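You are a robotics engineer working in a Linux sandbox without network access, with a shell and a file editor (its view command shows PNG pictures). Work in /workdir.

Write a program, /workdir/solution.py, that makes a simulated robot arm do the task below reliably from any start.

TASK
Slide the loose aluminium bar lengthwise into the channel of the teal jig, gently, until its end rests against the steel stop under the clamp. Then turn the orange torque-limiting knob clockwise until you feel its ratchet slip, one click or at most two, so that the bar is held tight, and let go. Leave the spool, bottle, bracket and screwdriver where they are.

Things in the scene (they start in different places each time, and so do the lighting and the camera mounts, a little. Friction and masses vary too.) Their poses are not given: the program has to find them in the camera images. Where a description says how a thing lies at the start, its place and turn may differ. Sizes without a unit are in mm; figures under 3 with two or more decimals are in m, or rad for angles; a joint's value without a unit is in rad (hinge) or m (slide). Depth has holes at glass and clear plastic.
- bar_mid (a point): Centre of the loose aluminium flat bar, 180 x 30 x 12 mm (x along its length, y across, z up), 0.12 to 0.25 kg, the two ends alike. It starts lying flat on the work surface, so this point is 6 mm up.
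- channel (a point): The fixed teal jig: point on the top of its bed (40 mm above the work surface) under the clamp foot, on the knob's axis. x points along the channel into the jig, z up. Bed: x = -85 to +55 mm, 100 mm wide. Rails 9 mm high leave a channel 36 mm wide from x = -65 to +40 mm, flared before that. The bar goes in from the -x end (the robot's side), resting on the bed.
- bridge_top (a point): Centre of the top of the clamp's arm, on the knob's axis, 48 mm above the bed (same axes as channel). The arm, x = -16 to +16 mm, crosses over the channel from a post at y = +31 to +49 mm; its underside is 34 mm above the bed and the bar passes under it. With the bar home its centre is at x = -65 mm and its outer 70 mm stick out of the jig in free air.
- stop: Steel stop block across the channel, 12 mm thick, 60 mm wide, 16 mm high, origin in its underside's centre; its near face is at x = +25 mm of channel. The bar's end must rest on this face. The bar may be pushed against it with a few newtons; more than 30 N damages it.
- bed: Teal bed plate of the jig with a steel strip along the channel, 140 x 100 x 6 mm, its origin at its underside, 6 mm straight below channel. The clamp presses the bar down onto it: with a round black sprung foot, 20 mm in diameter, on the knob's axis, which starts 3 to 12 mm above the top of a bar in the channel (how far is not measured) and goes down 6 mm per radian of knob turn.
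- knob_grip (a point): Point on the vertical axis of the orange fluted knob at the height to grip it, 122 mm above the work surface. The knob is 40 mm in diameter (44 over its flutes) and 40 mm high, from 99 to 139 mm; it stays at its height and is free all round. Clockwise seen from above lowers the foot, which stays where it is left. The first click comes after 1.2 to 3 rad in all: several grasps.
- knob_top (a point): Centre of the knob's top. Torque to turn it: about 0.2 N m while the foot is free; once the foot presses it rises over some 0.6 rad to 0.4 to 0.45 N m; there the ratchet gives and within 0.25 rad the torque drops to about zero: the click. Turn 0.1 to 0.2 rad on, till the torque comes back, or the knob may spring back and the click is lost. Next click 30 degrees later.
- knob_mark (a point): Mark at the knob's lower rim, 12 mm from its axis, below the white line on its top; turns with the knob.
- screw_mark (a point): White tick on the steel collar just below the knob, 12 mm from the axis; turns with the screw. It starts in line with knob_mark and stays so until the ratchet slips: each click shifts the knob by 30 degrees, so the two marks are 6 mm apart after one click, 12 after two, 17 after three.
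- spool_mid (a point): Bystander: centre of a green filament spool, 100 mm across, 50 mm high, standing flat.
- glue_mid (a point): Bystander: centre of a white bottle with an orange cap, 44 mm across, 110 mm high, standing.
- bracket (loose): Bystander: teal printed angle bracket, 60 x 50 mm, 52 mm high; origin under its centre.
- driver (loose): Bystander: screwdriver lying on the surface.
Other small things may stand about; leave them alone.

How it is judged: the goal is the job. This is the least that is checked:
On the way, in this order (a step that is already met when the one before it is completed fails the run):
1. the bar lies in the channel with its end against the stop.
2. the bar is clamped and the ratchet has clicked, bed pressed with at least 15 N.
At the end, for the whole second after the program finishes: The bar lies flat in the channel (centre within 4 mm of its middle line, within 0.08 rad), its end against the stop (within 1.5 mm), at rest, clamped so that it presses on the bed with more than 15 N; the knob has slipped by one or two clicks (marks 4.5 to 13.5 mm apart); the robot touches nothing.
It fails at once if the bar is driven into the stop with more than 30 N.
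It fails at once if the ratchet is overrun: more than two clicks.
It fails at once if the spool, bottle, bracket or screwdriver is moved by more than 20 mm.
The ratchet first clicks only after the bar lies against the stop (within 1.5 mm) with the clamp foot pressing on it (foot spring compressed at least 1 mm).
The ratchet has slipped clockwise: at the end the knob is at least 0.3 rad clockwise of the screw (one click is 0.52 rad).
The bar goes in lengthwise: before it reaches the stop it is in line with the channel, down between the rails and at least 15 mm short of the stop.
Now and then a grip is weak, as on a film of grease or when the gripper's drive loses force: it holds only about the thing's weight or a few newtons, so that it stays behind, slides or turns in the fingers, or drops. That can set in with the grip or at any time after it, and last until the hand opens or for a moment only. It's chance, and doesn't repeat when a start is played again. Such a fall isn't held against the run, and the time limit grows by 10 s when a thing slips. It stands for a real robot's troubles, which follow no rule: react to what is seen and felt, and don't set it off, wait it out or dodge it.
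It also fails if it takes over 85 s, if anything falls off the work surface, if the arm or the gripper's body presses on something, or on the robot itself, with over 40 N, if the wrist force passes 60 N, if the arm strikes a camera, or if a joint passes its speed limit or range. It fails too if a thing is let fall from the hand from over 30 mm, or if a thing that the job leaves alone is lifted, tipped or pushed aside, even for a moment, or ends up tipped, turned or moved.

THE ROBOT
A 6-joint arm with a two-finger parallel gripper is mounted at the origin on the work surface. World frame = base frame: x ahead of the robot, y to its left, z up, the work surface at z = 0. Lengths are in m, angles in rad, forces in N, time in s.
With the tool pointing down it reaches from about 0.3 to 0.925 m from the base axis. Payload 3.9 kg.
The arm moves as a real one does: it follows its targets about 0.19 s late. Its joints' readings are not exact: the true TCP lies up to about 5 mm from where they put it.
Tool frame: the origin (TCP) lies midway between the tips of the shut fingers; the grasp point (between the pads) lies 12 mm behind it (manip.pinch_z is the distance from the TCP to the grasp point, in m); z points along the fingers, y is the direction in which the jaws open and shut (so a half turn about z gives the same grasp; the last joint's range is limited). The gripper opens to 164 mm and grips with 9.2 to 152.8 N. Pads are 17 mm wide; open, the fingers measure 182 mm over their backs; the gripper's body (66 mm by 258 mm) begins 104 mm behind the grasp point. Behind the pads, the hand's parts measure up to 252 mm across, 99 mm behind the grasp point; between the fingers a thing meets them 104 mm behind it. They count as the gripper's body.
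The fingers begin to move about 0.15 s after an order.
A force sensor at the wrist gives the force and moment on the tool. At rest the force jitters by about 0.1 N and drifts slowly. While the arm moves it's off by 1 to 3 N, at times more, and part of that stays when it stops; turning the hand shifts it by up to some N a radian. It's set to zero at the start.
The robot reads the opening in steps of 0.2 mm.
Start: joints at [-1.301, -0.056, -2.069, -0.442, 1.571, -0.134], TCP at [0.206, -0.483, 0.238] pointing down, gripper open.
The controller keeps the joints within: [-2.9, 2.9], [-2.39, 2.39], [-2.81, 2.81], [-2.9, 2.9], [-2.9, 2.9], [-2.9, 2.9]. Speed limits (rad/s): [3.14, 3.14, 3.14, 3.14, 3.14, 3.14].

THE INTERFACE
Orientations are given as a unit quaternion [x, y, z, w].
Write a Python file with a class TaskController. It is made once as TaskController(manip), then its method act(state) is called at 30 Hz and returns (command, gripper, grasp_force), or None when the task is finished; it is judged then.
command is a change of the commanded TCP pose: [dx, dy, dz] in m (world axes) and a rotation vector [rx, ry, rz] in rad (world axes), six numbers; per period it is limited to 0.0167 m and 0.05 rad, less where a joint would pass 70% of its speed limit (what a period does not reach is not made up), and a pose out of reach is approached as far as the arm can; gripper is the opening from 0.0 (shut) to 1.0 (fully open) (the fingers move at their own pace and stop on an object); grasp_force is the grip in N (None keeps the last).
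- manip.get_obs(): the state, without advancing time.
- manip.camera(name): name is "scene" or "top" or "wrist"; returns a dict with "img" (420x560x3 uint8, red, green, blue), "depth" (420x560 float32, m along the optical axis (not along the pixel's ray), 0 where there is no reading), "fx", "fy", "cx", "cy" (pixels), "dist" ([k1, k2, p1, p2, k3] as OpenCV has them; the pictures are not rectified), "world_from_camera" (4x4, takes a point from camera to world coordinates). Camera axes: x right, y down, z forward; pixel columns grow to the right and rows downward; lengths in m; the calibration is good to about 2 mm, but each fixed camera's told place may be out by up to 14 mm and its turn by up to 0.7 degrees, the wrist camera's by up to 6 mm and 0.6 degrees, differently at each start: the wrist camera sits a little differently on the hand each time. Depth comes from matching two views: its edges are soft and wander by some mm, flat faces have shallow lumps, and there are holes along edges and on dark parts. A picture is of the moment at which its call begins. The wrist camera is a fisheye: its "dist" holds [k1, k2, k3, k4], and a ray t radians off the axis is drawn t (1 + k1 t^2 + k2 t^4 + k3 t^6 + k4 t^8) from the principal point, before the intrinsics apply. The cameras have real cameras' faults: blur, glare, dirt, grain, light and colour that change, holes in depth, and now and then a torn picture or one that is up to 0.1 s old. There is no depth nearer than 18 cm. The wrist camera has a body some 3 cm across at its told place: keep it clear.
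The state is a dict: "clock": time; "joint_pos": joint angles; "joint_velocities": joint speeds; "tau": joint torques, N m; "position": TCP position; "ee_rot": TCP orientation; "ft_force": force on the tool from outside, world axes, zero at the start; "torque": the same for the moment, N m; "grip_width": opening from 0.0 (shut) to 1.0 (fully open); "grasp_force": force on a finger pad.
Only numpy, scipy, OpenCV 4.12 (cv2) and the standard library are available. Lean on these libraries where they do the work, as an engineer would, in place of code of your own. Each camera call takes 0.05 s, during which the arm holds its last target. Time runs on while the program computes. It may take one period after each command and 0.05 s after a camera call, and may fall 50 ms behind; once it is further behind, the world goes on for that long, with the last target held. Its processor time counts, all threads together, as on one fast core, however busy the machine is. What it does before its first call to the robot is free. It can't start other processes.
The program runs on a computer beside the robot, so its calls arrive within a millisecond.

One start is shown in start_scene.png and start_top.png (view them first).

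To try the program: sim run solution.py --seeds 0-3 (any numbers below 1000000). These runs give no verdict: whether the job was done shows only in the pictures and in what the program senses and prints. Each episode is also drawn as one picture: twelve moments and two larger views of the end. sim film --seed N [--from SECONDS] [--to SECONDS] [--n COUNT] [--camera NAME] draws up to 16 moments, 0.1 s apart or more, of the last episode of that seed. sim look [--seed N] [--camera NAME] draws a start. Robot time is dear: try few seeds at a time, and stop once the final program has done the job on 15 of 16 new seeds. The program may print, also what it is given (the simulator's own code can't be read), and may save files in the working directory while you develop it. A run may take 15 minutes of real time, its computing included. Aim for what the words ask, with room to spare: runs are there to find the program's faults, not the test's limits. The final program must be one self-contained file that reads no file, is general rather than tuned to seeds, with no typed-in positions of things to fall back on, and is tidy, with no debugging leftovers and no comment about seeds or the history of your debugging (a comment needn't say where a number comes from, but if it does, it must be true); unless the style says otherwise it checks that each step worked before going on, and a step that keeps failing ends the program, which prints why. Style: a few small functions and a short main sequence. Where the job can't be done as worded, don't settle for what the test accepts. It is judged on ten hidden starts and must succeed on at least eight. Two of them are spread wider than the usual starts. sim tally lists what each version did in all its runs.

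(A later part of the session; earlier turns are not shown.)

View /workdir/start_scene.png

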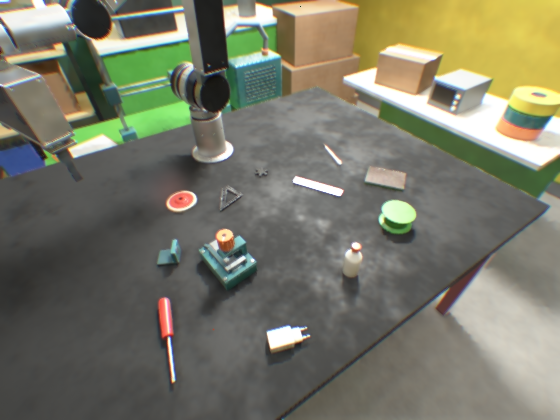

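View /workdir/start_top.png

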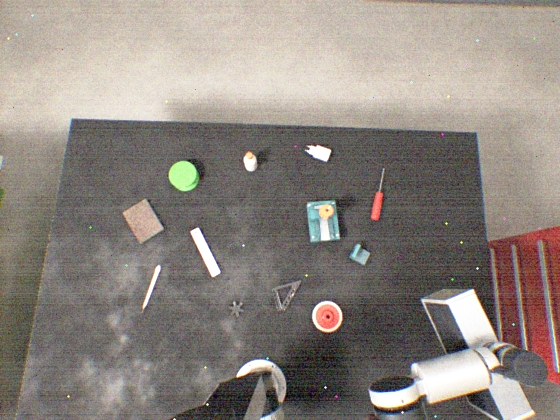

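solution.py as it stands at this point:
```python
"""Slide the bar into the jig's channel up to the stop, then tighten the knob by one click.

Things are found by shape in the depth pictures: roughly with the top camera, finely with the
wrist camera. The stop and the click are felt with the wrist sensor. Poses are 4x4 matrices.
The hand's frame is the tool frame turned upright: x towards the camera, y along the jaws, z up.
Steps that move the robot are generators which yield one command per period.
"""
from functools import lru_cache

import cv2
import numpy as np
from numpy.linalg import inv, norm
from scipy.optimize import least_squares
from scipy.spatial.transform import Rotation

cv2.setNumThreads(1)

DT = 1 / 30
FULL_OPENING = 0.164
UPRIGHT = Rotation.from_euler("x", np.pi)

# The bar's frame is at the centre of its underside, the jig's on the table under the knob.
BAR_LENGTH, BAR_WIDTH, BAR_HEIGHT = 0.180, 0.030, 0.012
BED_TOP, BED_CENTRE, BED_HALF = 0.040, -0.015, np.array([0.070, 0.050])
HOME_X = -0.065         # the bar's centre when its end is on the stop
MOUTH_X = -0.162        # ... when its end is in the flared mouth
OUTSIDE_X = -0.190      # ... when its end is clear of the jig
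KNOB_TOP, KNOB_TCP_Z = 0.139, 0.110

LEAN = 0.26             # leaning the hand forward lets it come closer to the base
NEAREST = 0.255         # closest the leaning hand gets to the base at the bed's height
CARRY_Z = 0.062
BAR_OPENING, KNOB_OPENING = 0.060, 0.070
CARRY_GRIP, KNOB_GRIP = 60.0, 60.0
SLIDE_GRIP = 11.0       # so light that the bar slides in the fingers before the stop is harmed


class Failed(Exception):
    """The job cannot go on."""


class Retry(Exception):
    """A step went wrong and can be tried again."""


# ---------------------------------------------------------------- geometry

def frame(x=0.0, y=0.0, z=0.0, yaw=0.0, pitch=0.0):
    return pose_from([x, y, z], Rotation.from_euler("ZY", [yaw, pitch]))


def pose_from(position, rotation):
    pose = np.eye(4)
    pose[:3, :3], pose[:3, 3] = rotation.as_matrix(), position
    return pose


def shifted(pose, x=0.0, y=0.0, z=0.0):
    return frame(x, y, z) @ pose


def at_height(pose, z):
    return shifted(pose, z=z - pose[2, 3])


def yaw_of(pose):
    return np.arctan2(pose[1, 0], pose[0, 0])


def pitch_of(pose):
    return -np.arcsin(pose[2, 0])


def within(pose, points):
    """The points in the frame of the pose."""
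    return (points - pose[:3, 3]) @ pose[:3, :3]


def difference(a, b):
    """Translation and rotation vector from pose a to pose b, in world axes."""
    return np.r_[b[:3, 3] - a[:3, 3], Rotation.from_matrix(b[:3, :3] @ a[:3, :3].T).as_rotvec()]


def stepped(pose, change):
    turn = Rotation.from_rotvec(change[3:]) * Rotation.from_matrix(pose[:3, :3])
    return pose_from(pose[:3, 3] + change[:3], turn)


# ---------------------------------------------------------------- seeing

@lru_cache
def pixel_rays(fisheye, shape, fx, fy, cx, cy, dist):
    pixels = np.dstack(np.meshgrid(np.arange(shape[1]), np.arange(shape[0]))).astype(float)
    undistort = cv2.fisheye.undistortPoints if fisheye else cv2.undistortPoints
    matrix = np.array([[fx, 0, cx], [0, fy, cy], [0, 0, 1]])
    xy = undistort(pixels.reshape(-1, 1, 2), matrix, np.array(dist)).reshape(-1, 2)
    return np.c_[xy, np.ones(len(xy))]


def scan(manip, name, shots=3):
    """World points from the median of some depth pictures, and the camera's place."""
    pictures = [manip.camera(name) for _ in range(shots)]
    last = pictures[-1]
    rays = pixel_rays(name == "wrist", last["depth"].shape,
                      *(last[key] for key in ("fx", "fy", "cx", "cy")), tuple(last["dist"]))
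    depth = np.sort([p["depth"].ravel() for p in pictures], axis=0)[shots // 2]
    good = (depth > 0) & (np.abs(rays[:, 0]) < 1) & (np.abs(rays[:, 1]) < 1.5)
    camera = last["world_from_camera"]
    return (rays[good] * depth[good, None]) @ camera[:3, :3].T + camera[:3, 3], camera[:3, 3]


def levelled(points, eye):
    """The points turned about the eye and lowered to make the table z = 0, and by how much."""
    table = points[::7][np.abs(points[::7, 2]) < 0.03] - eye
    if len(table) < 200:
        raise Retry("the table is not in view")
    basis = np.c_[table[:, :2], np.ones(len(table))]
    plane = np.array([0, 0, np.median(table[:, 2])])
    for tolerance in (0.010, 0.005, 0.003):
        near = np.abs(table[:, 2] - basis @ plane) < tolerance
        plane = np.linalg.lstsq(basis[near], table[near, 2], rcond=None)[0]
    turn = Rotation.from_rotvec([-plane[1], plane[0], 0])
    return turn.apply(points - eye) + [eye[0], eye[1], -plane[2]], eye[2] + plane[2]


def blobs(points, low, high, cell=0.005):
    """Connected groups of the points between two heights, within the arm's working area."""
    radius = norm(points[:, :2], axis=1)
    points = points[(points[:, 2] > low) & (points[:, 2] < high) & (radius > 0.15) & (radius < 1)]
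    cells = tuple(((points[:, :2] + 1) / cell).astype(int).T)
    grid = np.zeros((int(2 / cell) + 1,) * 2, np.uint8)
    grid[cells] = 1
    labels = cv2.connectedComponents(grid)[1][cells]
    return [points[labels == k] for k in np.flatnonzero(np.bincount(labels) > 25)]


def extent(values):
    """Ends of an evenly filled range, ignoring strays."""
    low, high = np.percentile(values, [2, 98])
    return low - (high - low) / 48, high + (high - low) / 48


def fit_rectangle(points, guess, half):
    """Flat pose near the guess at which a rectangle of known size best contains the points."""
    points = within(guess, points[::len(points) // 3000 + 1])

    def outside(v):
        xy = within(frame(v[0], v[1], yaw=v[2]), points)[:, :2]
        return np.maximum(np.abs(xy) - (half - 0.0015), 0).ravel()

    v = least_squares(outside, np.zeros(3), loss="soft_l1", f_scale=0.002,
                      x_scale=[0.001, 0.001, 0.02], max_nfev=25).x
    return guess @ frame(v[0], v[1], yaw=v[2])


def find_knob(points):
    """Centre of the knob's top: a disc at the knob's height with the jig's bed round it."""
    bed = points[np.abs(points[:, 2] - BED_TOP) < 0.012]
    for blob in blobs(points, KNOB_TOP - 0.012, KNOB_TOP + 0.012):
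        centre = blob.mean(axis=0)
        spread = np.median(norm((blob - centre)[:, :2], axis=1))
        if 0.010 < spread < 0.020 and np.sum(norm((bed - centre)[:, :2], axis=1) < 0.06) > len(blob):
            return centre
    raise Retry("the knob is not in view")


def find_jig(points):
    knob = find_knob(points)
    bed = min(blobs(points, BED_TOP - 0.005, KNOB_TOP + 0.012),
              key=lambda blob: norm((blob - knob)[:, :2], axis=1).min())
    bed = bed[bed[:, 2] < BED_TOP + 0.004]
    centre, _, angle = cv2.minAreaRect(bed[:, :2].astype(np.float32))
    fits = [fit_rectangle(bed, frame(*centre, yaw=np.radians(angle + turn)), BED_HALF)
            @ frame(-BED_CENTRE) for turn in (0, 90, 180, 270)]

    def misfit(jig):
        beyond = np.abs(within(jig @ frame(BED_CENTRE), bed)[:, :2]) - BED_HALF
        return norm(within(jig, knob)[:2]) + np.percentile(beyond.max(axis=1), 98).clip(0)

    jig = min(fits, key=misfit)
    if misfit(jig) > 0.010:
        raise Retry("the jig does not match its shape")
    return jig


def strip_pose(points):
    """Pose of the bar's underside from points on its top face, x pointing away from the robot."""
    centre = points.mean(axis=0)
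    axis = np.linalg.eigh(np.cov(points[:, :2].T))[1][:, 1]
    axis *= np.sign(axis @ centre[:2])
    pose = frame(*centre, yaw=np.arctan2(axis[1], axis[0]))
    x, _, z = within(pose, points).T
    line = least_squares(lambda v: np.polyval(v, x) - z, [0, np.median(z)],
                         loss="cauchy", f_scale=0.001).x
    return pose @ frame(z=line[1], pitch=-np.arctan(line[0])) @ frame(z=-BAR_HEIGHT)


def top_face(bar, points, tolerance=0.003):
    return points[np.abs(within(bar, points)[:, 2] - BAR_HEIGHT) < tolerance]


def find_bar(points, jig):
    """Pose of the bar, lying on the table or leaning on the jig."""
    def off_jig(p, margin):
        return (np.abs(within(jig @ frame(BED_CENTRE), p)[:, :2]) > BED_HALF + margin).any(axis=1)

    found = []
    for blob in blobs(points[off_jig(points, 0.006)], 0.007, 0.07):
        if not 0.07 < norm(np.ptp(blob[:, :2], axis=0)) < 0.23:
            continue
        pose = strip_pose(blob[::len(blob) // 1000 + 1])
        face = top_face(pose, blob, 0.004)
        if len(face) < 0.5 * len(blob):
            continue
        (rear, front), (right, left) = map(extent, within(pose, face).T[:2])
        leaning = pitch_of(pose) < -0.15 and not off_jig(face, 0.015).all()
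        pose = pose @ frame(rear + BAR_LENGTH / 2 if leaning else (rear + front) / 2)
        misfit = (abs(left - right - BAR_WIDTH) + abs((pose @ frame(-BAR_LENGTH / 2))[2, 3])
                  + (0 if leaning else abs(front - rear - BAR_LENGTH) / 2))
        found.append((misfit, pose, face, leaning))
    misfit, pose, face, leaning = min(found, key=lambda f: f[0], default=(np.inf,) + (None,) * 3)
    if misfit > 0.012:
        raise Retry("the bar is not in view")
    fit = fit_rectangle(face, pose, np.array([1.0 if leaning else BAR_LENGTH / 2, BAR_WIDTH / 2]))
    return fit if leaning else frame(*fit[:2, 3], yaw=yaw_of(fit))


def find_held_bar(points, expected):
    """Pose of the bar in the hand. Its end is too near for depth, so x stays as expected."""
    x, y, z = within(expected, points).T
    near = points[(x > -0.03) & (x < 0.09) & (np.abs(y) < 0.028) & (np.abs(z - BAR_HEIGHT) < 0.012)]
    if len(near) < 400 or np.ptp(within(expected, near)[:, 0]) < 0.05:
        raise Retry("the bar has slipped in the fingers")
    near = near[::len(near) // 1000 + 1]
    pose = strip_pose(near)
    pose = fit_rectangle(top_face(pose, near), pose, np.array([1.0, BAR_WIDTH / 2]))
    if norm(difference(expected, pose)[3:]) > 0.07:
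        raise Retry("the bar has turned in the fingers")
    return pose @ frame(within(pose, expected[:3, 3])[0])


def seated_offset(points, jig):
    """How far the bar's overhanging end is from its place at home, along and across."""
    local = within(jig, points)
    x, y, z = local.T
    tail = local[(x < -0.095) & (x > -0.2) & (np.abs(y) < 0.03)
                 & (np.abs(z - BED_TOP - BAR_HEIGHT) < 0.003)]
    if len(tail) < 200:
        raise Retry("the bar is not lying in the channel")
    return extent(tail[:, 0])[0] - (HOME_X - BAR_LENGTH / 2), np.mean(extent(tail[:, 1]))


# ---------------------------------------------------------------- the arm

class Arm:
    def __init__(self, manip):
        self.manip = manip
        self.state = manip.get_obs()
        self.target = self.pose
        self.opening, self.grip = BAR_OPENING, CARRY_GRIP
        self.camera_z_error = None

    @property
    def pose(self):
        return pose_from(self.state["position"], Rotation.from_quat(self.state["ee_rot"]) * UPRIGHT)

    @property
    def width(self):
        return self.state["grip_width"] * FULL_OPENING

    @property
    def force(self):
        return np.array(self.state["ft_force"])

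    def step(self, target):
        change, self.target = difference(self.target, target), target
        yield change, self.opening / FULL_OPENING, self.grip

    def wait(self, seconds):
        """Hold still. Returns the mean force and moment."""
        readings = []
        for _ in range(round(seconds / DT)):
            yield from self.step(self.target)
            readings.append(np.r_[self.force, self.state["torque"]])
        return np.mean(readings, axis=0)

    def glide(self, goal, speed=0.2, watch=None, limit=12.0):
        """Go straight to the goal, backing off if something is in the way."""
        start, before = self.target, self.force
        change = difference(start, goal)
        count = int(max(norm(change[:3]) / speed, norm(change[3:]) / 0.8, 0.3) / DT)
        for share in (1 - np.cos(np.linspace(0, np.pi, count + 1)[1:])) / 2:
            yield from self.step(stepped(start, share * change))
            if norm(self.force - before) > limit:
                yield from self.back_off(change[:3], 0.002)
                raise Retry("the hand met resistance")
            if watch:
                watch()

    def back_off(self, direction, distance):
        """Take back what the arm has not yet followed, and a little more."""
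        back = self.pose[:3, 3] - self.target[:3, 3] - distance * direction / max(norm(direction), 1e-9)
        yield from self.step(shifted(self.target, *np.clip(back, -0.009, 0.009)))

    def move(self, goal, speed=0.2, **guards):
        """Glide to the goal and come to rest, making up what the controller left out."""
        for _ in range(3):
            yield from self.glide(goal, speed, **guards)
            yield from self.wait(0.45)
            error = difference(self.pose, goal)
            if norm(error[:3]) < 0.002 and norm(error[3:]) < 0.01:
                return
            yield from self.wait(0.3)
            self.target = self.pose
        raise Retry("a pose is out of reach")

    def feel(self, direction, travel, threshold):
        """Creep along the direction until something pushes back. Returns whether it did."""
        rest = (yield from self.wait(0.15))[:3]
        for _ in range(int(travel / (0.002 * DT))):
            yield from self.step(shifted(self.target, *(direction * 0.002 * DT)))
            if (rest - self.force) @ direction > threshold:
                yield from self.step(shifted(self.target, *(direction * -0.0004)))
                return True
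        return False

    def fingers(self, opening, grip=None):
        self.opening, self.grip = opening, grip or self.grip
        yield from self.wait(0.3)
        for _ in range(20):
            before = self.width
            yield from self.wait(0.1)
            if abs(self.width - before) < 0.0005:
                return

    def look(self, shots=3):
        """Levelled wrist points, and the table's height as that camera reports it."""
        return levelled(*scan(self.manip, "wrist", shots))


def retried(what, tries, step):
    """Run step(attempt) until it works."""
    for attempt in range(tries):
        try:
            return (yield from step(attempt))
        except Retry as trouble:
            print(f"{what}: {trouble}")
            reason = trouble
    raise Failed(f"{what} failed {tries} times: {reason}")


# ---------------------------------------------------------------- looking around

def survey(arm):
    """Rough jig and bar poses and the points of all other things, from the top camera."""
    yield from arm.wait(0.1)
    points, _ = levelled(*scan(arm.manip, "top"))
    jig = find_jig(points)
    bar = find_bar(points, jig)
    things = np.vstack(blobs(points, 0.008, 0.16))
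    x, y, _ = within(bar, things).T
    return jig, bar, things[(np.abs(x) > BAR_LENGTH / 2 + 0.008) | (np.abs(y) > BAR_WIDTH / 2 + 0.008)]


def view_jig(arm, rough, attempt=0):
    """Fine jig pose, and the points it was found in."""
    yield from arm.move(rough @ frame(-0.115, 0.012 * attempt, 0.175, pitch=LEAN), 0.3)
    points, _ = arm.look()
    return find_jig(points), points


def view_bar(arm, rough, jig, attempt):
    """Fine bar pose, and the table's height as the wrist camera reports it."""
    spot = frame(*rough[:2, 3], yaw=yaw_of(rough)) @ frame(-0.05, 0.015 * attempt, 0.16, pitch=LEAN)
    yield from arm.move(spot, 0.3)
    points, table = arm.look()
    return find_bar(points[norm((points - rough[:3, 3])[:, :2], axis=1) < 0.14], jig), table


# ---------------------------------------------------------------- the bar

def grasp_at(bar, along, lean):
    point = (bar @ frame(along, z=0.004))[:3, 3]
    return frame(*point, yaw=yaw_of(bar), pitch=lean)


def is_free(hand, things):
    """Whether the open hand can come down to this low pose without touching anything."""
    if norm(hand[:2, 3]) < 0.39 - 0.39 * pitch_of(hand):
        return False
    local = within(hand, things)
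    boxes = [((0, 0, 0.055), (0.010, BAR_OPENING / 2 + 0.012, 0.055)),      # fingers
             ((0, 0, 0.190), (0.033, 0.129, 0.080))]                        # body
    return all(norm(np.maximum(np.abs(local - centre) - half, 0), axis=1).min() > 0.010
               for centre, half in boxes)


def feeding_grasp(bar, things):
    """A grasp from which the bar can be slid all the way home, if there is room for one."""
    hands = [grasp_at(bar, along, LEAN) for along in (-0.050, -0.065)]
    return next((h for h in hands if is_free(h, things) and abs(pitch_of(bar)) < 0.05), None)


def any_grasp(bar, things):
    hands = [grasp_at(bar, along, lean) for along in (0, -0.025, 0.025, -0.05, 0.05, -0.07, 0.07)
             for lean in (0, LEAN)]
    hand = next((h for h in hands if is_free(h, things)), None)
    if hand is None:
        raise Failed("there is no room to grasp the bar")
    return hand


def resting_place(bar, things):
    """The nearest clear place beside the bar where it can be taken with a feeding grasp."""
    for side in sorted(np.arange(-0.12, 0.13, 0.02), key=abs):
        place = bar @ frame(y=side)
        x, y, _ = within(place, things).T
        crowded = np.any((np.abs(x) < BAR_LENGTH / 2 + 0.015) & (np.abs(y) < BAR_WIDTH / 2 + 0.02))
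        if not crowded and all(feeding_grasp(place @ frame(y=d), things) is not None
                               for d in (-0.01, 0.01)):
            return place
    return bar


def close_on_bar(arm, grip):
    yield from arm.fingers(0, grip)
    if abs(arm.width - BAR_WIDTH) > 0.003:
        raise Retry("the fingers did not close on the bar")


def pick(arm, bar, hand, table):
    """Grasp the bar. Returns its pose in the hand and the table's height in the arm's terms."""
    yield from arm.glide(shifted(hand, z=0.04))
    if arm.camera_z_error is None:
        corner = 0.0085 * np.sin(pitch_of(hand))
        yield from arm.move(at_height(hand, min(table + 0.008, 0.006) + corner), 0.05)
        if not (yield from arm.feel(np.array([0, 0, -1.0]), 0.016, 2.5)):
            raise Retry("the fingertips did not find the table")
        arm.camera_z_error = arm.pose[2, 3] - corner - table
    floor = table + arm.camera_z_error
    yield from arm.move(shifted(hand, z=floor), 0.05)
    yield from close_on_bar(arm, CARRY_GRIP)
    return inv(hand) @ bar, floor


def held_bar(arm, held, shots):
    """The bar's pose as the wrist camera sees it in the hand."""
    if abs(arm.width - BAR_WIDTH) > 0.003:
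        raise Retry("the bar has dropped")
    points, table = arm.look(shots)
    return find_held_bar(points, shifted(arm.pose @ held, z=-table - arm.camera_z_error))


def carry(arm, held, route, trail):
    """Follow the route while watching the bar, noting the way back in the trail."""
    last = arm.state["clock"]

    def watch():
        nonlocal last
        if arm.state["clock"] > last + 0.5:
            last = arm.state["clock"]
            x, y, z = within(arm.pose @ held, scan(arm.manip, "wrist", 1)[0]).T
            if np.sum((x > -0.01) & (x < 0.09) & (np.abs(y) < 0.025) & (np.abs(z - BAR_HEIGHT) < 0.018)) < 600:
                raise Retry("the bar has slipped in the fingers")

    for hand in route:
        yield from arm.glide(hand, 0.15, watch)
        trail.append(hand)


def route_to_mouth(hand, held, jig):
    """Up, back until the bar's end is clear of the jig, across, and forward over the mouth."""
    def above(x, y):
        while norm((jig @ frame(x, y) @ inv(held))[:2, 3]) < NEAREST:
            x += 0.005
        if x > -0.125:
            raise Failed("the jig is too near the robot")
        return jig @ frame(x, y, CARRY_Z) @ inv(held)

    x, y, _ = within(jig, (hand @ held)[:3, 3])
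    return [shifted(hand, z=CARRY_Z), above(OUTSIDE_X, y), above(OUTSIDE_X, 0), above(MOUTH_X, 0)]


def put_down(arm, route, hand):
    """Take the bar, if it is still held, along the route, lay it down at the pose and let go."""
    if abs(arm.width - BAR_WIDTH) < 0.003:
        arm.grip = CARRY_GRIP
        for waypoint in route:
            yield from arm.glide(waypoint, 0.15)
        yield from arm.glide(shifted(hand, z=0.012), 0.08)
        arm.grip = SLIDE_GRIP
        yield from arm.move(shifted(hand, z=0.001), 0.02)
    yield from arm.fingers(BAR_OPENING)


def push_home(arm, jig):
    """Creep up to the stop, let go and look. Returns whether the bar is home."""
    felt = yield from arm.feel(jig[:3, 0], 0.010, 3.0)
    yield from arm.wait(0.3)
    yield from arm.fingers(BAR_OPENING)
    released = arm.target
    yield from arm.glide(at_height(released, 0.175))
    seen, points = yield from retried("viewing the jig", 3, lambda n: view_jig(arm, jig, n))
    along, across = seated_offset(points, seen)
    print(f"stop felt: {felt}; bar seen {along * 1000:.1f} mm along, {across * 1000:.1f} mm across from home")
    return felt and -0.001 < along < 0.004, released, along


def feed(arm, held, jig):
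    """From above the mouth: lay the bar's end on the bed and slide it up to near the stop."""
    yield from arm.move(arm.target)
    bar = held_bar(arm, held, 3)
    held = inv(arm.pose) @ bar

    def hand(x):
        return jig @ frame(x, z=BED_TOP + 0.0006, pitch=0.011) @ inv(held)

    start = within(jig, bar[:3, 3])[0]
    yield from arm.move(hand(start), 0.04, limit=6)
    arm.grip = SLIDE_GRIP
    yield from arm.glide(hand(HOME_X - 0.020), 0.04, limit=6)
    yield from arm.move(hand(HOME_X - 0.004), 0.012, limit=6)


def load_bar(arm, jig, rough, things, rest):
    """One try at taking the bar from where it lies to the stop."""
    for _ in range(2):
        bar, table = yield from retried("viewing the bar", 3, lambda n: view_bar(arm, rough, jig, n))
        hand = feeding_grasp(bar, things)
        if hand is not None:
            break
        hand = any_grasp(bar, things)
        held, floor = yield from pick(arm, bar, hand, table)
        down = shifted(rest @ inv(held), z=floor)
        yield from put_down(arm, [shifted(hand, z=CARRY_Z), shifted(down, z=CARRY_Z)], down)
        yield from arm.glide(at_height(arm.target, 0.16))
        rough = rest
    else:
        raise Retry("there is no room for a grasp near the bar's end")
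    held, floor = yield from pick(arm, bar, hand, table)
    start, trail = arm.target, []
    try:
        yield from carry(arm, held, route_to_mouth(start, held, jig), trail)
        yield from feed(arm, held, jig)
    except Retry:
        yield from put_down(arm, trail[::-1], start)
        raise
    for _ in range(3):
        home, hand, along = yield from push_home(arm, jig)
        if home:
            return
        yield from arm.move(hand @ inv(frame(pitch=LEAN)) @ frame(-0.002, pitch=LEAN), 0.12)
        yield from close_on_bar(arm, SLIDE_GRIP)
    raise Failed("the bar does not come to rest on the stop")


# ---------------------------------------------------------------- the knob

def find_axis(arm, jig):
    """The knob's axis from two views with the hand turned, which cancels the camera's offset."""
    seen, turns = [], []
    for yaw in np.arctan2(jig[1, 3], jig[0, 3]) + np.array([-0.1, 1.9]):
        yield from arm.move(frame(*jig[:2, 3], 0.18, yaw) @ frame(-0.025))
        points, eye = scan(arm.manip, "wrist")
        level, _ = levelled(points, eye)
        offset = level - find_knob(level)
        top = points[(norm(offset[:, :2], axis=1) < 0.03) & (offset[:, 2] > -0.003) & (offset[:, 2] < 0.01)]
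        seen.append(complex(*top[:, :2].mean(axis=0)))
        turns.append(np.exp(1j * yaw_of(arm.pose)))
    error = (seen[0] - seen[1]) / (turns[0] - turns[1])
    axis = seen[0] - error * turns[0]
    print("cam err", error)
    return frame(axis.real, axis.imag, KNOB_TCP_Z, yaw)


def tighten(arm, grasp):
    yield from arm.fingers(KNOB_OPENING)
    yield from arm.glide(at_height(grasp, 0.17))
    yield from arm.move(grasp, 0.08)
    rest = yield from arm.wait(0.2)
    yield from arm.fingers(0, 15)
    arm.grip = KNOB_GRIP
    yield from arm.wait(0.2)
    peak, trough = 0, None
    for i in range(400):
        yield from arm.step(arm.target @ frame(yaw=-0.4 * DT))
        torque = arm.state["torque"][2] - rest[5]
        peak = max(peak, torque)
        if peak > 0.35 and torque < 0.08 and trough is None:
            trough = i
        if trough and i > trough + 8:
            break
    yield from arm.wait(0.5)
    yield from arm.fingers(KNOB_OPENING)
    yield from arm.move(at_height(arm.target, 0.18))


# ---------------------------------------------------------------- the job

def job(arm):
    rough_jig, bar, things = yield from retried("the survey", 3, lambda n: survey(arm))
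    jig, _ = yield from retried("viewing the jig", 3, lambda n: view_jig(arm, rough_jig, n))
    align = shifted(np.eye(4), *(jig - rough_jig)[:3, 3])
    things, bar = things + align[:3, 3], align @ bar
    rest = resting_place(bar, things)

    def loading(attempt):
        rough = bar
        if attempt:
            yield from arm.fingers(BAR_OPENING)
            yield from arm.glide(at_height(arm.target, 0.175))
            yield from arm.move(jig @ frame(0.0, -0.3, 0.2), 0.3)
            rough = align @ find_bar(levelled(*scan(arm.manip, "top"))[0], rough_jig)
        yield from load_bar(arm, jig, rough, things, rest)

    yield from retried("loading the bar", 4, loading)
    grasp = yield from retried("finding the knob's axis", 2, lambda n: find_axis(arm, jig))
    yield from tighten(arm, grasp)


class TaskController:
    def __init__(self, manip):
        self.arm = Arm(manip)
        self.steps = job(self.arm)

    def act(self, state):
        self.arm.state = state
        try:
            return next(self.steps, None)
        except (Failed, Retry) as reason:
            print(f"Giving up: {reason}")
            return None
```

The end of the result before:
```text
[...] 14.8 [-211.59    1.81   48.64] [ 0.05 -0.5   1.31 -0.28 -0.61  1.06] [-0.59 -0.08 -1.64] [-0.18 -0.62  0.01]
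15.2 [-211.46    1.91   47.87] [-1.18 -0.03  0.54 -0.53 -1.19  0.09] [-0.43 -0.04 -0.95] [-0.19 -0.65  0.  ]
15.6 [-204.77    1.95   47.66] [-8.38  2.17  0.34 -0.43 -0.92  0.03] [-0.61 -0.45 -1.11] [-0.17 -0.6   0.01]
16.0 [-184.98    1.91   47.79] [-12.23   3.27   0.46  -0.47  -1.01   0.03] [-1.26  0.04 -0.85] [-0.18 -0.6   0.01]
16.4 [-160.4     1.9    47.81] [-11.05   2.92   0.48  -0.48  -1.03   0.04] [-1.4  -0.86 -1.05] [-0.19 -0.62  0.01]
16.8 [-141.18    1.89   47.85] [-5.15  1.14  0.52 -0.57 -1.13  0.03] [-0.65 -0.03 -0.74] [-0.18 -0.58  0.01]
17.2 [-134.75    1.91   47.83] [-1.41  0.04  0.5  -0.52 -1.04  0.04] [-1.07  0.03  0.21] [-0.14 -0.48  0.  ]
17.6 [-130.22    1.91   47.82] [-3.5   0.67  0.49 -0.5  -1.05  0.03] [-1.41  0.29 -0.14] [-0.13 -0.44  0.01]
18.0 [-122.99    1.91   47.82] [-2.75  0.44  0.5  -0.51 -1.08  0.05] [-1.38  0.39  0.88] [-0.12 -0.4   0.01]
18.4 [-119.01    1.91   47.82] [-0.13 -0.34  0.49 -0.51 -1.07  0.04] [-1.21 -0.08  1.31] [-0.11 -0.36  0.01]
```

```bash
cd /workdir; python3 - <<'E'
s=open('solution.py').read()
head=s[:s.index("# ---------------------------------------------------------------- the arm")]
head=head.replace("from functools import lru_cache\n","from collections import namedtuple\nfrom functools import lru_cache\n")
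head=head.replace('"""World points from the median of some depth pictures, and the camera\'s place."""','"""World points from the median of some depth pictures, and the camera\'s pose."""')
head=head.replace("@ camera[:3, :3].T + camera[:3, 3], camera[:3, 3]","@ camera[:3, :3].T + camera[:3, 3], camera")
head=head.replace('''def levelled(points, eye):
    """The points turned about the eye and lowered to make the table z = 0, and by how much."""
''','''def levelled(points, camera):
    """The points turned about the camera and lowered to make the table z = 0, and by how much."""
    eye = camera[:3, 3]
''')
head=head.replace('''

class Failed(Exception):''','''
# jig: fine pose; things: points of all but the bar; rest: a place for the bar with room to grasp it;
# align: from the top camera's world to the wrist camera's; park: hand pose out of the top camera's way.
Cell = namedtuple("Cell", "jig things rest align park")


class Failed(Exception):''')
tail='''# ---------------------------------------------------------------- the arm

class Arm:
    def __init__(self, manip):
        self.manip = manip
        self.state = manip.get_obs()
        self.target = self.pose
        self.opening, self.grip = BAR_OPENING, FIRM_GRIP
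        self.camera_z_error = None      # the arm's height of a thing less the wrist camera's

    @property
    def pose(self):
        return pose_from(self.state["position"], Rotation.from_quat(self.state["ee_rot"]) * UPRIGHT)

    @property
    def width(self):
        return self.state["grip_width"] * FULL_OPENING

    @property
    def force(self):
        return np.array(self.state["ft_force"])

    def step(self, target):
        change, self.target = difference(self.target, target), target
        yield change, self.opening / FULL_OPENING, self.grip

    def wait(self, seconds):
        """Hold still. Returns the mean force and moment."""
        readings = []
        for _ in range(round(seconds / DT)):
            yield from self.step(self.target)
            readings.append(np.r_[self.force, self.state["torque"]])
        return np.mean(readings, axis=0)

    def give(self, rest):
        """How far to give way in one period to the force felt on top of the resting one."""
        load = self.force - rest[:3]
        return load * max(0, 1 - 1.0 / max(norm(load), 1e-6)) * 1e-4 * DT

    def halt(self):
        """Take back the part of the command that the arm has not yet followed."""
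        ahead = self.target[:3, 3] - self.pose[:3, 3]
        yield from self.step(shifted(self.target, *np.clip(-ahead, -0.009, 0.009)))

    def glide(self, goal, speed=0.2, watch=lambda: None):
        """Go straight to the goal, unless something is in the way."""
        start, before = self.target, self.force
        change = difference(start, goal)
        count = int(max(norm(change[:3]) / speed, norm(change[3:]) / 0.8, 0.3) / DT)
        for share in (1 - np.cos(np.linspace(0, np.pi, count + 1)[1:])) / 2:
            yield from self.step(stepped(start, share * change))
            if norm(self.force - before) > 14:
                yield from self.halt()
                raise Retry("the hand met resistance")
            watch()

    def move(self, goal, speed=0.2):
        """Glide to the goal and come to rest, making up what the controller left out."""
        for _ in range(3):
            yield from self.glide(goal, speed)
            for pause in (0.45, 0.3):
                yield from self.wait(pause)
                error = difference(self.pose, goal)
                if norm(error[:3]) < 0.002 and norm(error[3:]) < 0.01:
                    return
            self.target = self.pose
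        raise Retry("a pose is out of reach")

    def feel(self, direction, travel):
        """Creep along the direction until something pushes back. Returns whether it did."""
        rest = (yield from self.wait(0.15))[:3]
        for _ in range(int(travel / (CREEP * DT))):
            yield from self.step(shifted(self.target, *(direction * CREEP * DT)))
            if (rest - self.force) @ direction > 2.5:
                yield from self.step(shifted(self.target, *(direction * -CREEP * LAG)))
                return True
        return False

    def fingers(self, opening, grip=None):
        self.opening, self.grip = opening, grip or self.grip
        yield from self.wait(0.3)
        for _ in range(20):
            before = self.width
            yield from self.wait(0.1)
            if abs(self.width - before) < 0.0005:
                return

    def let_go(self):
        yield from self.fingers(BAR_OPENING)
        yield from self.glide(at_height(self.target, CLEAR_Z))

    def look(self, camera="wrist"):
        return levelled(*scan(self.manip, camera))


def retried(what, tries, step):
    """Run step(attempt) until it works."""
    for attempt in range(tries):
        try:
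            return (yield from step(attempt))
        except Retry as trouble:
            print(f"{what}: {trouble}")
    raise Retry(f"{what} failed {tries} times")


# ---------------------------------------------------------------- choosing a grasp

def grasp_at(bar, along, lean):
    return frame(*(bar @ frame(along, z=0.004))[:3, 3], yaw_of(bar), lean)


def is_free(hand, things):
    """Whether the open hand can reach this low pose, and without touching anything."""
    local = within(hand, things)
    boxes = [((0, 0, 0.055), (0.010, BAR_OPENING / 2 + 0.012, 0.055)),      # fingers
             ((0, 0, 0.190), (0.033, 0.129, 0.080))]                        # body
    return norm(hand[:2, 3]) > 0.39 * (1 - pitch_of(hand)) and all(
        norm(np.maximum(np.abs(local - centre) - half, 0), axis=1).min() > 0.010
        for centre, half in boxes)


def feeding_grasp(bar, things):
    """A grasp from which the bar can be slid all the way home, or None if there is no room."""
    hands = [grasp_at(bar, along, LEAN) for along in (-0.050, -0.065)]
    return next((h for h in hands if is_free(h, things) and abs(pitch_of(bar)) < 0.05), None)


def resting_place(bar, things):
    """The nearest clear place beside the bar that leaves room for a feeding grasp."""
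    for side in sorted(np.arange(-0.12, 0.13, 0.02), key=abs):
        place = bar @ frame(y=side)
        if not on_bar(place, things, 0.015).any() and all(
                feeding_grasp(place @ frame(y=d), things) is not None for d in (-0.01, 0.01)):
            return place
    return bar


def on_bar(bar, points, margin):
    half = np.array([BAR_LENGTH, BAR_WIDTH]) / 2
    return (np.abs(within(bar, points)[:, :2]) < half + margin).all(axis=1)


# ---------------------------------------------------------------- looking around

def view_jig(arm, rough, attempt):
    """Fine jig pose, and the points it was found in."""
    yield from arm.move(rough @ frame(-0.115, 0.012 * attempt, CLEAR_Z, pitch=LEAN), 0.3)
    points, _ = arm.look()
    return find_jig(points), points


def view_bar(arm, rough, jig, attempt):
    """Fine bar pose, and the table's height as the wrist camera reports it."""
    spot = frame(*rough[:2, 3], yaw=yaw_of(rough)) @ frame(-0.05, 0.015 * attempt, 0.16, pitch=LEAN)
    yield from arm.move(spot, 0.3)
    points, table = arm.look()
    return find_bar(points[on_bar(rough, points, 0.04)], jig), table


def survey(arm, park):
    """The cell, and the bar's rough pose."""
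    yield from arm.move(park, 0.3)
    points, _ = arm.look("top")
    rough = find_jig(points)
    bar = find_bar(points, rough)
    things = np.vstack(blobs(points, 0.008, 0.16))
    things = things[~on_bar(bar, things, 0.008)]
    jig, _ = yield from retried("viewing the jig", 3, lambda n: view_jig(arm, rough, n))
    align = frame(*(jig - rough)[:3, 3])
    things, bar = things + align[:3, 3], align @ bar
    return Cell(jig, things, resting_place(bar, things), align, park), bar


def search_bar(arm, cell):
    """Clear the top camera's view and find the bar again."""
    yield from arm.let_go()
    yield from arm.move(cell.park, 0.3)
    return find_bar(arm.look("top")[0] + cell.align[:3, 3], cell.jig)


# ---------------------------------------------------------------- the bar

def holds_bar(arm):
    return abs(arm.width - BAR_WIDTH) < 0.003


def pick(arm, bar, hand, table):
    """Grasp the bar and return its pose in the hand. The first time, feel for the table."""
    yield from arm.glide(shifted(hand, z=0.04))
    if arm.camera_z_error is None:
        corner = 0.0085 * np.sin(pitch_of(hand))
        yield from arm.move(at_height(hand, min(table + 0.008, 0.006) + corner), 0.05)
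        if not (yield from arm.feel(np.array([0, 0, -1.0]), 0.016)):
            raise Retry("the fingertips did not find the table")
        arm.camera_z_error = arm.pose[2, 3] - corner - table
    yield from arm.move(shifted(hand, z=table + arm.camera_z_error), 0.05)
    yield from arm.fingers(0, FIRM_GRIP)
    if not holds_bar(arm):
        raise Retry("the fingers did not close on the bar")
    return inv(hand) @ bar


def put_down(arm, route, hand):
    """Take the bar, if it is still held, along the route and lower it to the hand pose given."""
    arm.grip = FIRM_GRIP
    for waypoint in route:
        if holds_bar(arm):
            yield from arm.glide(waypoint, 0.15)
    if holds_bar(arm):
        yield from arm.move(arm.target)
        yield from arm.glide(shifted(hand, z=0.012), 0.08)
        arm.grip = LIGHT_GRIP
        yield from arm.move(shifted(hand, z=0.002), 0.02)


def make_room(arm, cell, bar, table):
    """Take the bar wherever there is room for the hand and lay it at its resting place."""
    hands = [grasp_at(bar, along, lean) for along in (0, -0.025, 0.025, -0.05, 0.05, -0.07, 0.07)
             for lean in (LEAN, 0)]
    hands = [h for h in hands if is_free(h, cell.things) and is_free(cell.rest @ inv(bar) @ h, cell.things)]
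    if not hands:
        raise Failed("there is no room to grasp the bar")
    held = yield from pick(arm, bar, hands[0], table)
    down = shifted(cell.rest @ inv(held), z=table + arm.camera_z_error)
    up = shifted(arm.target, z=CARRY_Z)
    aside = shifted(up, *cell.jig[:3, 1] * ((down - up)[:3, 3] @ cell.jig[:3, 1]))
    yield from put_down(arm, [up, aside, shifted(down, z=CARRY_Z)], down)
    yield from arm.let_go()


def fetch(arm, cell, rough):
    """Get a feeding grasp on the bar. Returns the bar's pose in the hand."""
    for _ in range(3):
        bar, table = yield from retried("viewing the bar", 3, lambda n: view_bar(arm, rough, cell.jig, n))
        hand = feeding_grasp(bar, cell.things)
        if hand is not None:
            return (yield from pick(arm, bar, hand, table))
        yield from make_room(arm, cell, bar, table)
        rough = cell.rest
    raise Failed("there is no room for a grasp near the bar's end")


def slip_watch(arm, held):
    """A check to call each period while carrying: is the bar still where it was in the hand?"""
    camera = arm.manip.camera("wrist")["world_from_camera"]
    in_view = inv(camera) @ shifted(arm.pose @ held, z=-arm.camera_z_error)
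    grasp_x = inv(held)[0, 3]
    last = arm.state["clock"]

    def watch():
        nonlocal last
        if not holds_bar(arm):
            raise Retry("the bar has dropped")
        if arm.state["clock"] > last + 0.4:
            last = arm.state["clock"]
            for _ in range(2):
                points, camera = scan(arm.manip, "wrist", shots=1)
                x, y, z = within(camera @ in_view, points).T
                if np.sum((np.abs(x - grasp_x - 0.075) < 0.025) & (np.abs(y) < 0.025)
                          & (np.abs(z - BAR_HEIGHT) < 0.008)) > 300:
                    return
            raise Retry("the bar has slipped in the fingers")

    return watch


def route_to_mouth(hand, held, jig):
    """Up, back until the bar's end is clear of the jig, across, and forward over the mouth."""
    def above(x, y):
        while norm((jig @ frame(x, y) @ inv(held))[:2, 3]) < NEAREST:
            x += 0.005
        if x > -0.120:
            raise Failed("the jig is too near the robot")
        return jig @ frame(x, y, CARRY_Z) @ inv(held)

    y = within(jig, (hand @ held)[:3, 3])[1]
    return [shifted(hand, z=CARRY_Z), above(OUTSIDE_X, y), above(OUTSIDE_X, 0), above(MOUTH_X, 0)]


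def lower_into_mouth(arm, held, jig):
    """Measure the bar in the hand and lay its end on the bed. Returns the way left to the stop."""
    yield from arm.move(arm.target)
    points, table = arm.look()
    bar = find_held_bar(points, shifted(arm.pose @ held, z=-table - arm.camera_z_error))
    x = within(jig, bar[:3, 3])[0]
    yield from arm.move(jig @ frame(x, z=BED_TOP + 0.0006, pitch=0.008) @ inv(bar) @ arm.pose, 0.04)
    return HOME_X - x


def slide(arm, ahead, distance):
    """Slide the bar along the channel, slowing down and giving way to the bed and the rails."""
    arm.grip = LIGHT_GRIP
    rest = yield from arm.wait(0.15)
    speed = 0
    while distance > 0:
        speed = min(speed + 0.1 * DT, 0.04, CREEP + 1.5 * distance)
        distance -= speed * DT
        give = arm.give(rest)
        yield from arm.step(shifted(arm.target, *(give + ahead * (speed * DT - give @ ahead))))
        if not holds_bar(arm):
            raise Retry("the bar has dropped")
        if (rest[:3] - arm.force) @ ahead > 6:
            yield from arm.halt()
            if distance > 0.005:
                raise Retry("the bar has jammed")
            break
    yield from arm.wait(0.2)


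def view_gap(arm, jig, attempt):
    seen, points = yield from view_jig(arm, jig, attempt)
    return gap_to_stop(points, seen)


def seat(arm, jig):
    """Creep up to the stop and let go; take hold again unless feel and sight agree it is there."""
    gap = 0.004
    for _ in range(3):
        felt = yield from arm.feel(jig[:3, 0], max(gap, 0) + 0.006)
        yield from arm.wait(0.3)
        hand = arm.target
        yield from arm.let_go()
        gap = yield from retried("viewing the bar in the jig", 3, lambda n: view_gap(arm, jig, n))
        print(f"stop {'felt' if felt else 'not felt'}, gap seen {gap * 1000:.1f} mm")
        if felt and gap < 0.001:
            return
        back = HOME_X - 0.065 - max(gap, 0) - within(jig, hand[:3, 3])[0]
        hand = shifted(hand, *(jig[:3, 0] * back))
        yield from arm.glide(shifted(hand, z=0.04))
        yield from arm.move(hand, 0.06)
        yield from arm.fingers(0, LIGHT_GRIP)
    yield from arm.let_go()
    raise Failed("the bar does not come to rest on the stop")


def load_bar(arm, cell, rough, attempt):
    """One try at taking the bar from where it lies to the stop."""
    if attempt:
        rough = yield from search_bar(arm, cell)
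    held = yield from fetch(arm, cell, rough)
    start, watch = arm.target, slip_watch(arm, held)
    route = route_to_mouth(start, held, cell.jig)
    way_back = []
    try:
        for waypoint in route:
            yield from arm.glide(waypoint, 0.15, watch)
            way_back.insert(0, waypoint)
        distance = yield from lower_into_mouth(arm, held, cell.jig)
        way_back.insert(0, arm.target)
        yield from slide(arm, cell.jig[:3, 0], distance - 0.004)
    except Retry:
        yield from put_down(arm, way_back, start)
        raise
    yield from seat(arm, cell.jig)


# ---------------------------------------------------------------- the knob

def find_axis(arm, jig):
    """Grasp pose on the knob, from two views with the hand turned to cancel the camera's offset."""
    seen, turns = [], []
    for yaw in np.arctan2(jig[1, 3], jig[0, 3]) + np.array([-0.1, 1.9]):
        yield from arm.move(frame(*jig[:2, 3], CLEAR_Z, yaw) @ frame(-0.025))
        points, camera = scan(arm.manip, "wrist")
        level, _ = levelled(points, camera)
        offset = level - find_knob(level)
        top = points[(norm(offset[:, :2], axis=1) < 0.03) & (np.abs(offset[:, 2] - 0.003) < 0.006)]
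        seen.append(complex(*top[:, :2].mean(axis=0)))
        turns.append(np.exp(1j * yaw_of(arm.pose)))
    axis = seen[0] - turns[0] * (seen[0] - seen[1]) / (turns[0] - turns[1])
    if abs(axis - complex(*jig[:2, 3])) > 0.015:
        raise Retry("the views of the knob disagree")
    return frame(axis.real, axis.imag, KNOB_TCP_Z, yaw)


def turn(arm, rest):
    """Turn clockwise until the torque has peaked, fallen away and come back.

    The ratchet lets the torque down smoothly and brings it back; a slipping grip drops it at once
    or for good. Returns "click", "slip", or "doubt" for a slip that may have hidden a click.
    """
    angle, peak, torque, fell_at, abrupt = 0.0, 0.0, 0.0, None, False
    while angle < (3.8 if peak < CLICK_TORQUE else 4.4):
        rate = 0.5 if peak < CLICK_TORQUE else 0.3
        angle += rate * DT
        yield from arm.step(shifted(arm.target, *arm.give(rest)) @ frame(yaw=-rate * DT))
        before, torque = torque, arm.state["torque"][2] - rest[5]
        peak, abrupt = max(peak, torque), abrupt or before - torque > 0.15
        if fell_at is None:
            if torque < 0.12 and (peak > CLICK_TORQUE or angle > 0.5):
                fell_at = angle
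        elif peak < CLICK_TORQUE or angle > fell_at + 0.4:
            break
        elif torque > 0.15 and angle > fell_at + 0.08:
            return "doubt" if abrupt else "click"
    return "doubt" if fell_at and peak > CLICK_TORQUE else "slip"


def tighten(arm, grasp):
    """Grasp and turn until a click is certain, or two may have passed."""
    yield from arm.fingers(KNOB_OPENING)
    yield from arm.glide(at_height(grasp, CLEAR_Z))
    outcomes = []
    while "click" not in outcomes and outcomes.count("doubt") < 2 and len(outcomes) < 5:
        while arm.state["joint_pos"][5] > 0.5:
            yield from arm.move(arm.target @ frame(yaw=1.5))
        yield from arm.move(grasp, 0.08)
        rest = yield from arm.wait(0.2)
        yield from arm.fingers(0, LIGHT_GRIP)
        if abs(arm.width - KNOB_WIDTH) < 0.006:
            arm.grip = FIRM_GRIP
            outcomes.append((yield from turn(arm, rest)))
            yield from arm.wait(0.3)
        else:
            outcomes.append("missed")
        print(f"turning the knob: {outcomes[-1]}")
        yield from arm.fingers(KNOB_OPENING)
    yield from arm.move(at_height(arm.target, CLEAR_Z))
    if "click" not in outcomes:
        raise Failed("no clear click was felt")


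# ---------------------------------------------------------------- the job

def job(arm):
    park = arm.target
    cell, bar = yield from retried("the survey", 3, lambda n: survey(arm, park))
    yield from retried("loading the bar", 5, lambda n: load_bar(arm, cell, bar, n))
    grasp = yield from retried("finding the knob", 3, lambda n: find_axis(arm, cell.jig))
    yield from tighten(arm, grasp)


class TaskController:
    def __init__(self, manip):
        self.arm = Arm(manip)
        self.steps = job(self.arm)

    def act(self, state):
        self.arm.state = state
        try:
            return next(self.steps, None)
        except (Failed, Retry) as reason:
            print(f"Giving up: {reason}")
            return None
'''
a=head.index("def seated_offset")
head=head[:a]+'''def gap_to_stop(points, jig):
    """How far short of the stop the bar lies, judged by its overhanging end."""
    x, y, z = within(jig, points).T
    tail = x[(x < -0.095) & (x > -0.2) & (np.abs(y) < 0.022) & (np.abs(z - BED_TOP - BAR_HEIGHT) < 0.003)]
    if len(tail) < 200:
        raise Retry("the bar is not lying in the channel")
    return HOME_X - BAR_LENGTH / 2 - extent(tail)[0]


'''
head=head.replace("DT = 1 / 30\n","DT, LAG = 1 / 30, 0.19\n").replace("KNOB_TOP, KNOB_TCP_Z = 0.139, 0.110","KNOB_TOP, KNOB_TCP_Z, KNOB_WIDTH = 0.139, 0.110, 0.041\nCLICK_TORQUE = 0.33     # above the free knob's torque, below the ratchet's")
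head=head.replace("CARRY_Z = 0.062\n","CARRY_Z, CLEAR_Z = 0.062, 0.178\nCREEP = 0.002           # speed at which contact is felt for\n").replace("CARRY_GRIP, KNOB_GRIP = 60.0, 60.0\nSLIDE_GRIP","FIRM_GRIP = 60.0\nLIGHT_GRIP")
open('solution.py','w').write(head+tail)
E
cat >> dev/pl.py <<'E'
E
sim run dev/wrap.py --seeds 4-7
```

```text
seed 4: ran (40.26 s, 0.12 s of it while the program computed)
  peaks (forces smoothed over 0.04 s; joint_speed as a share of its limit): {'wrist_N': 12.25, 'joint_speed': 0.4}
  printed:
    /workdir/data/r_1799219108932.pkl
    24.7 stop felt, gap seen -2.9 mm
    37.6 turning the knob: click
seed 5: ran (38.56 s, 0.09 s of it while the program computed)
  peaks (forces smoothed over 0.04 s; joint_speed as a share of its limit): {'wrist_N': 14.14, 'joint_speed': 0.43}
  printed:
    /workdir/data/r_1799219108925.pkl
    23.6 stop felt, gap seen -1.9 mm
    35.9 turning the knob: click
seed 6: ran (38.88 s, 0.11 s of it while the program computed)
  peaks (forces smoothed over 0.04 s; joint_speed as a share of its limit): {'wrist_N': 11.46, 'joint_speed': 0.4}
  printed:
    /workdir/data/r_1799219108929.pkl
    24.2 stop felt, gap seen -0.4 mm
    36.2 turning the knob: click
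seed 7: ran (40.33 s, 0.1 s of it while the program computed)
  peaks (forces smoothed over 0.04 s; joint_speed as a share of its limit): {'wrist_N': 12.07, 'joint_speed': 0.4}
  printed:
    /workdir/data/r_1799219108923.pkl
    23.4 stop felt, gap seen -0.2 mm
    37.6 turning the knob: click
seed 4 drawn, picture: /workdir/pics/film_50_4.png
seed 5 drawn, picture: /workdir/pics/film_50_5.png
seed 6 drawn, picture: /workdir/pics/film_50_6.png
seed 7 drawn, picture: /workdir/pics/film_50_7.png
4 run
```

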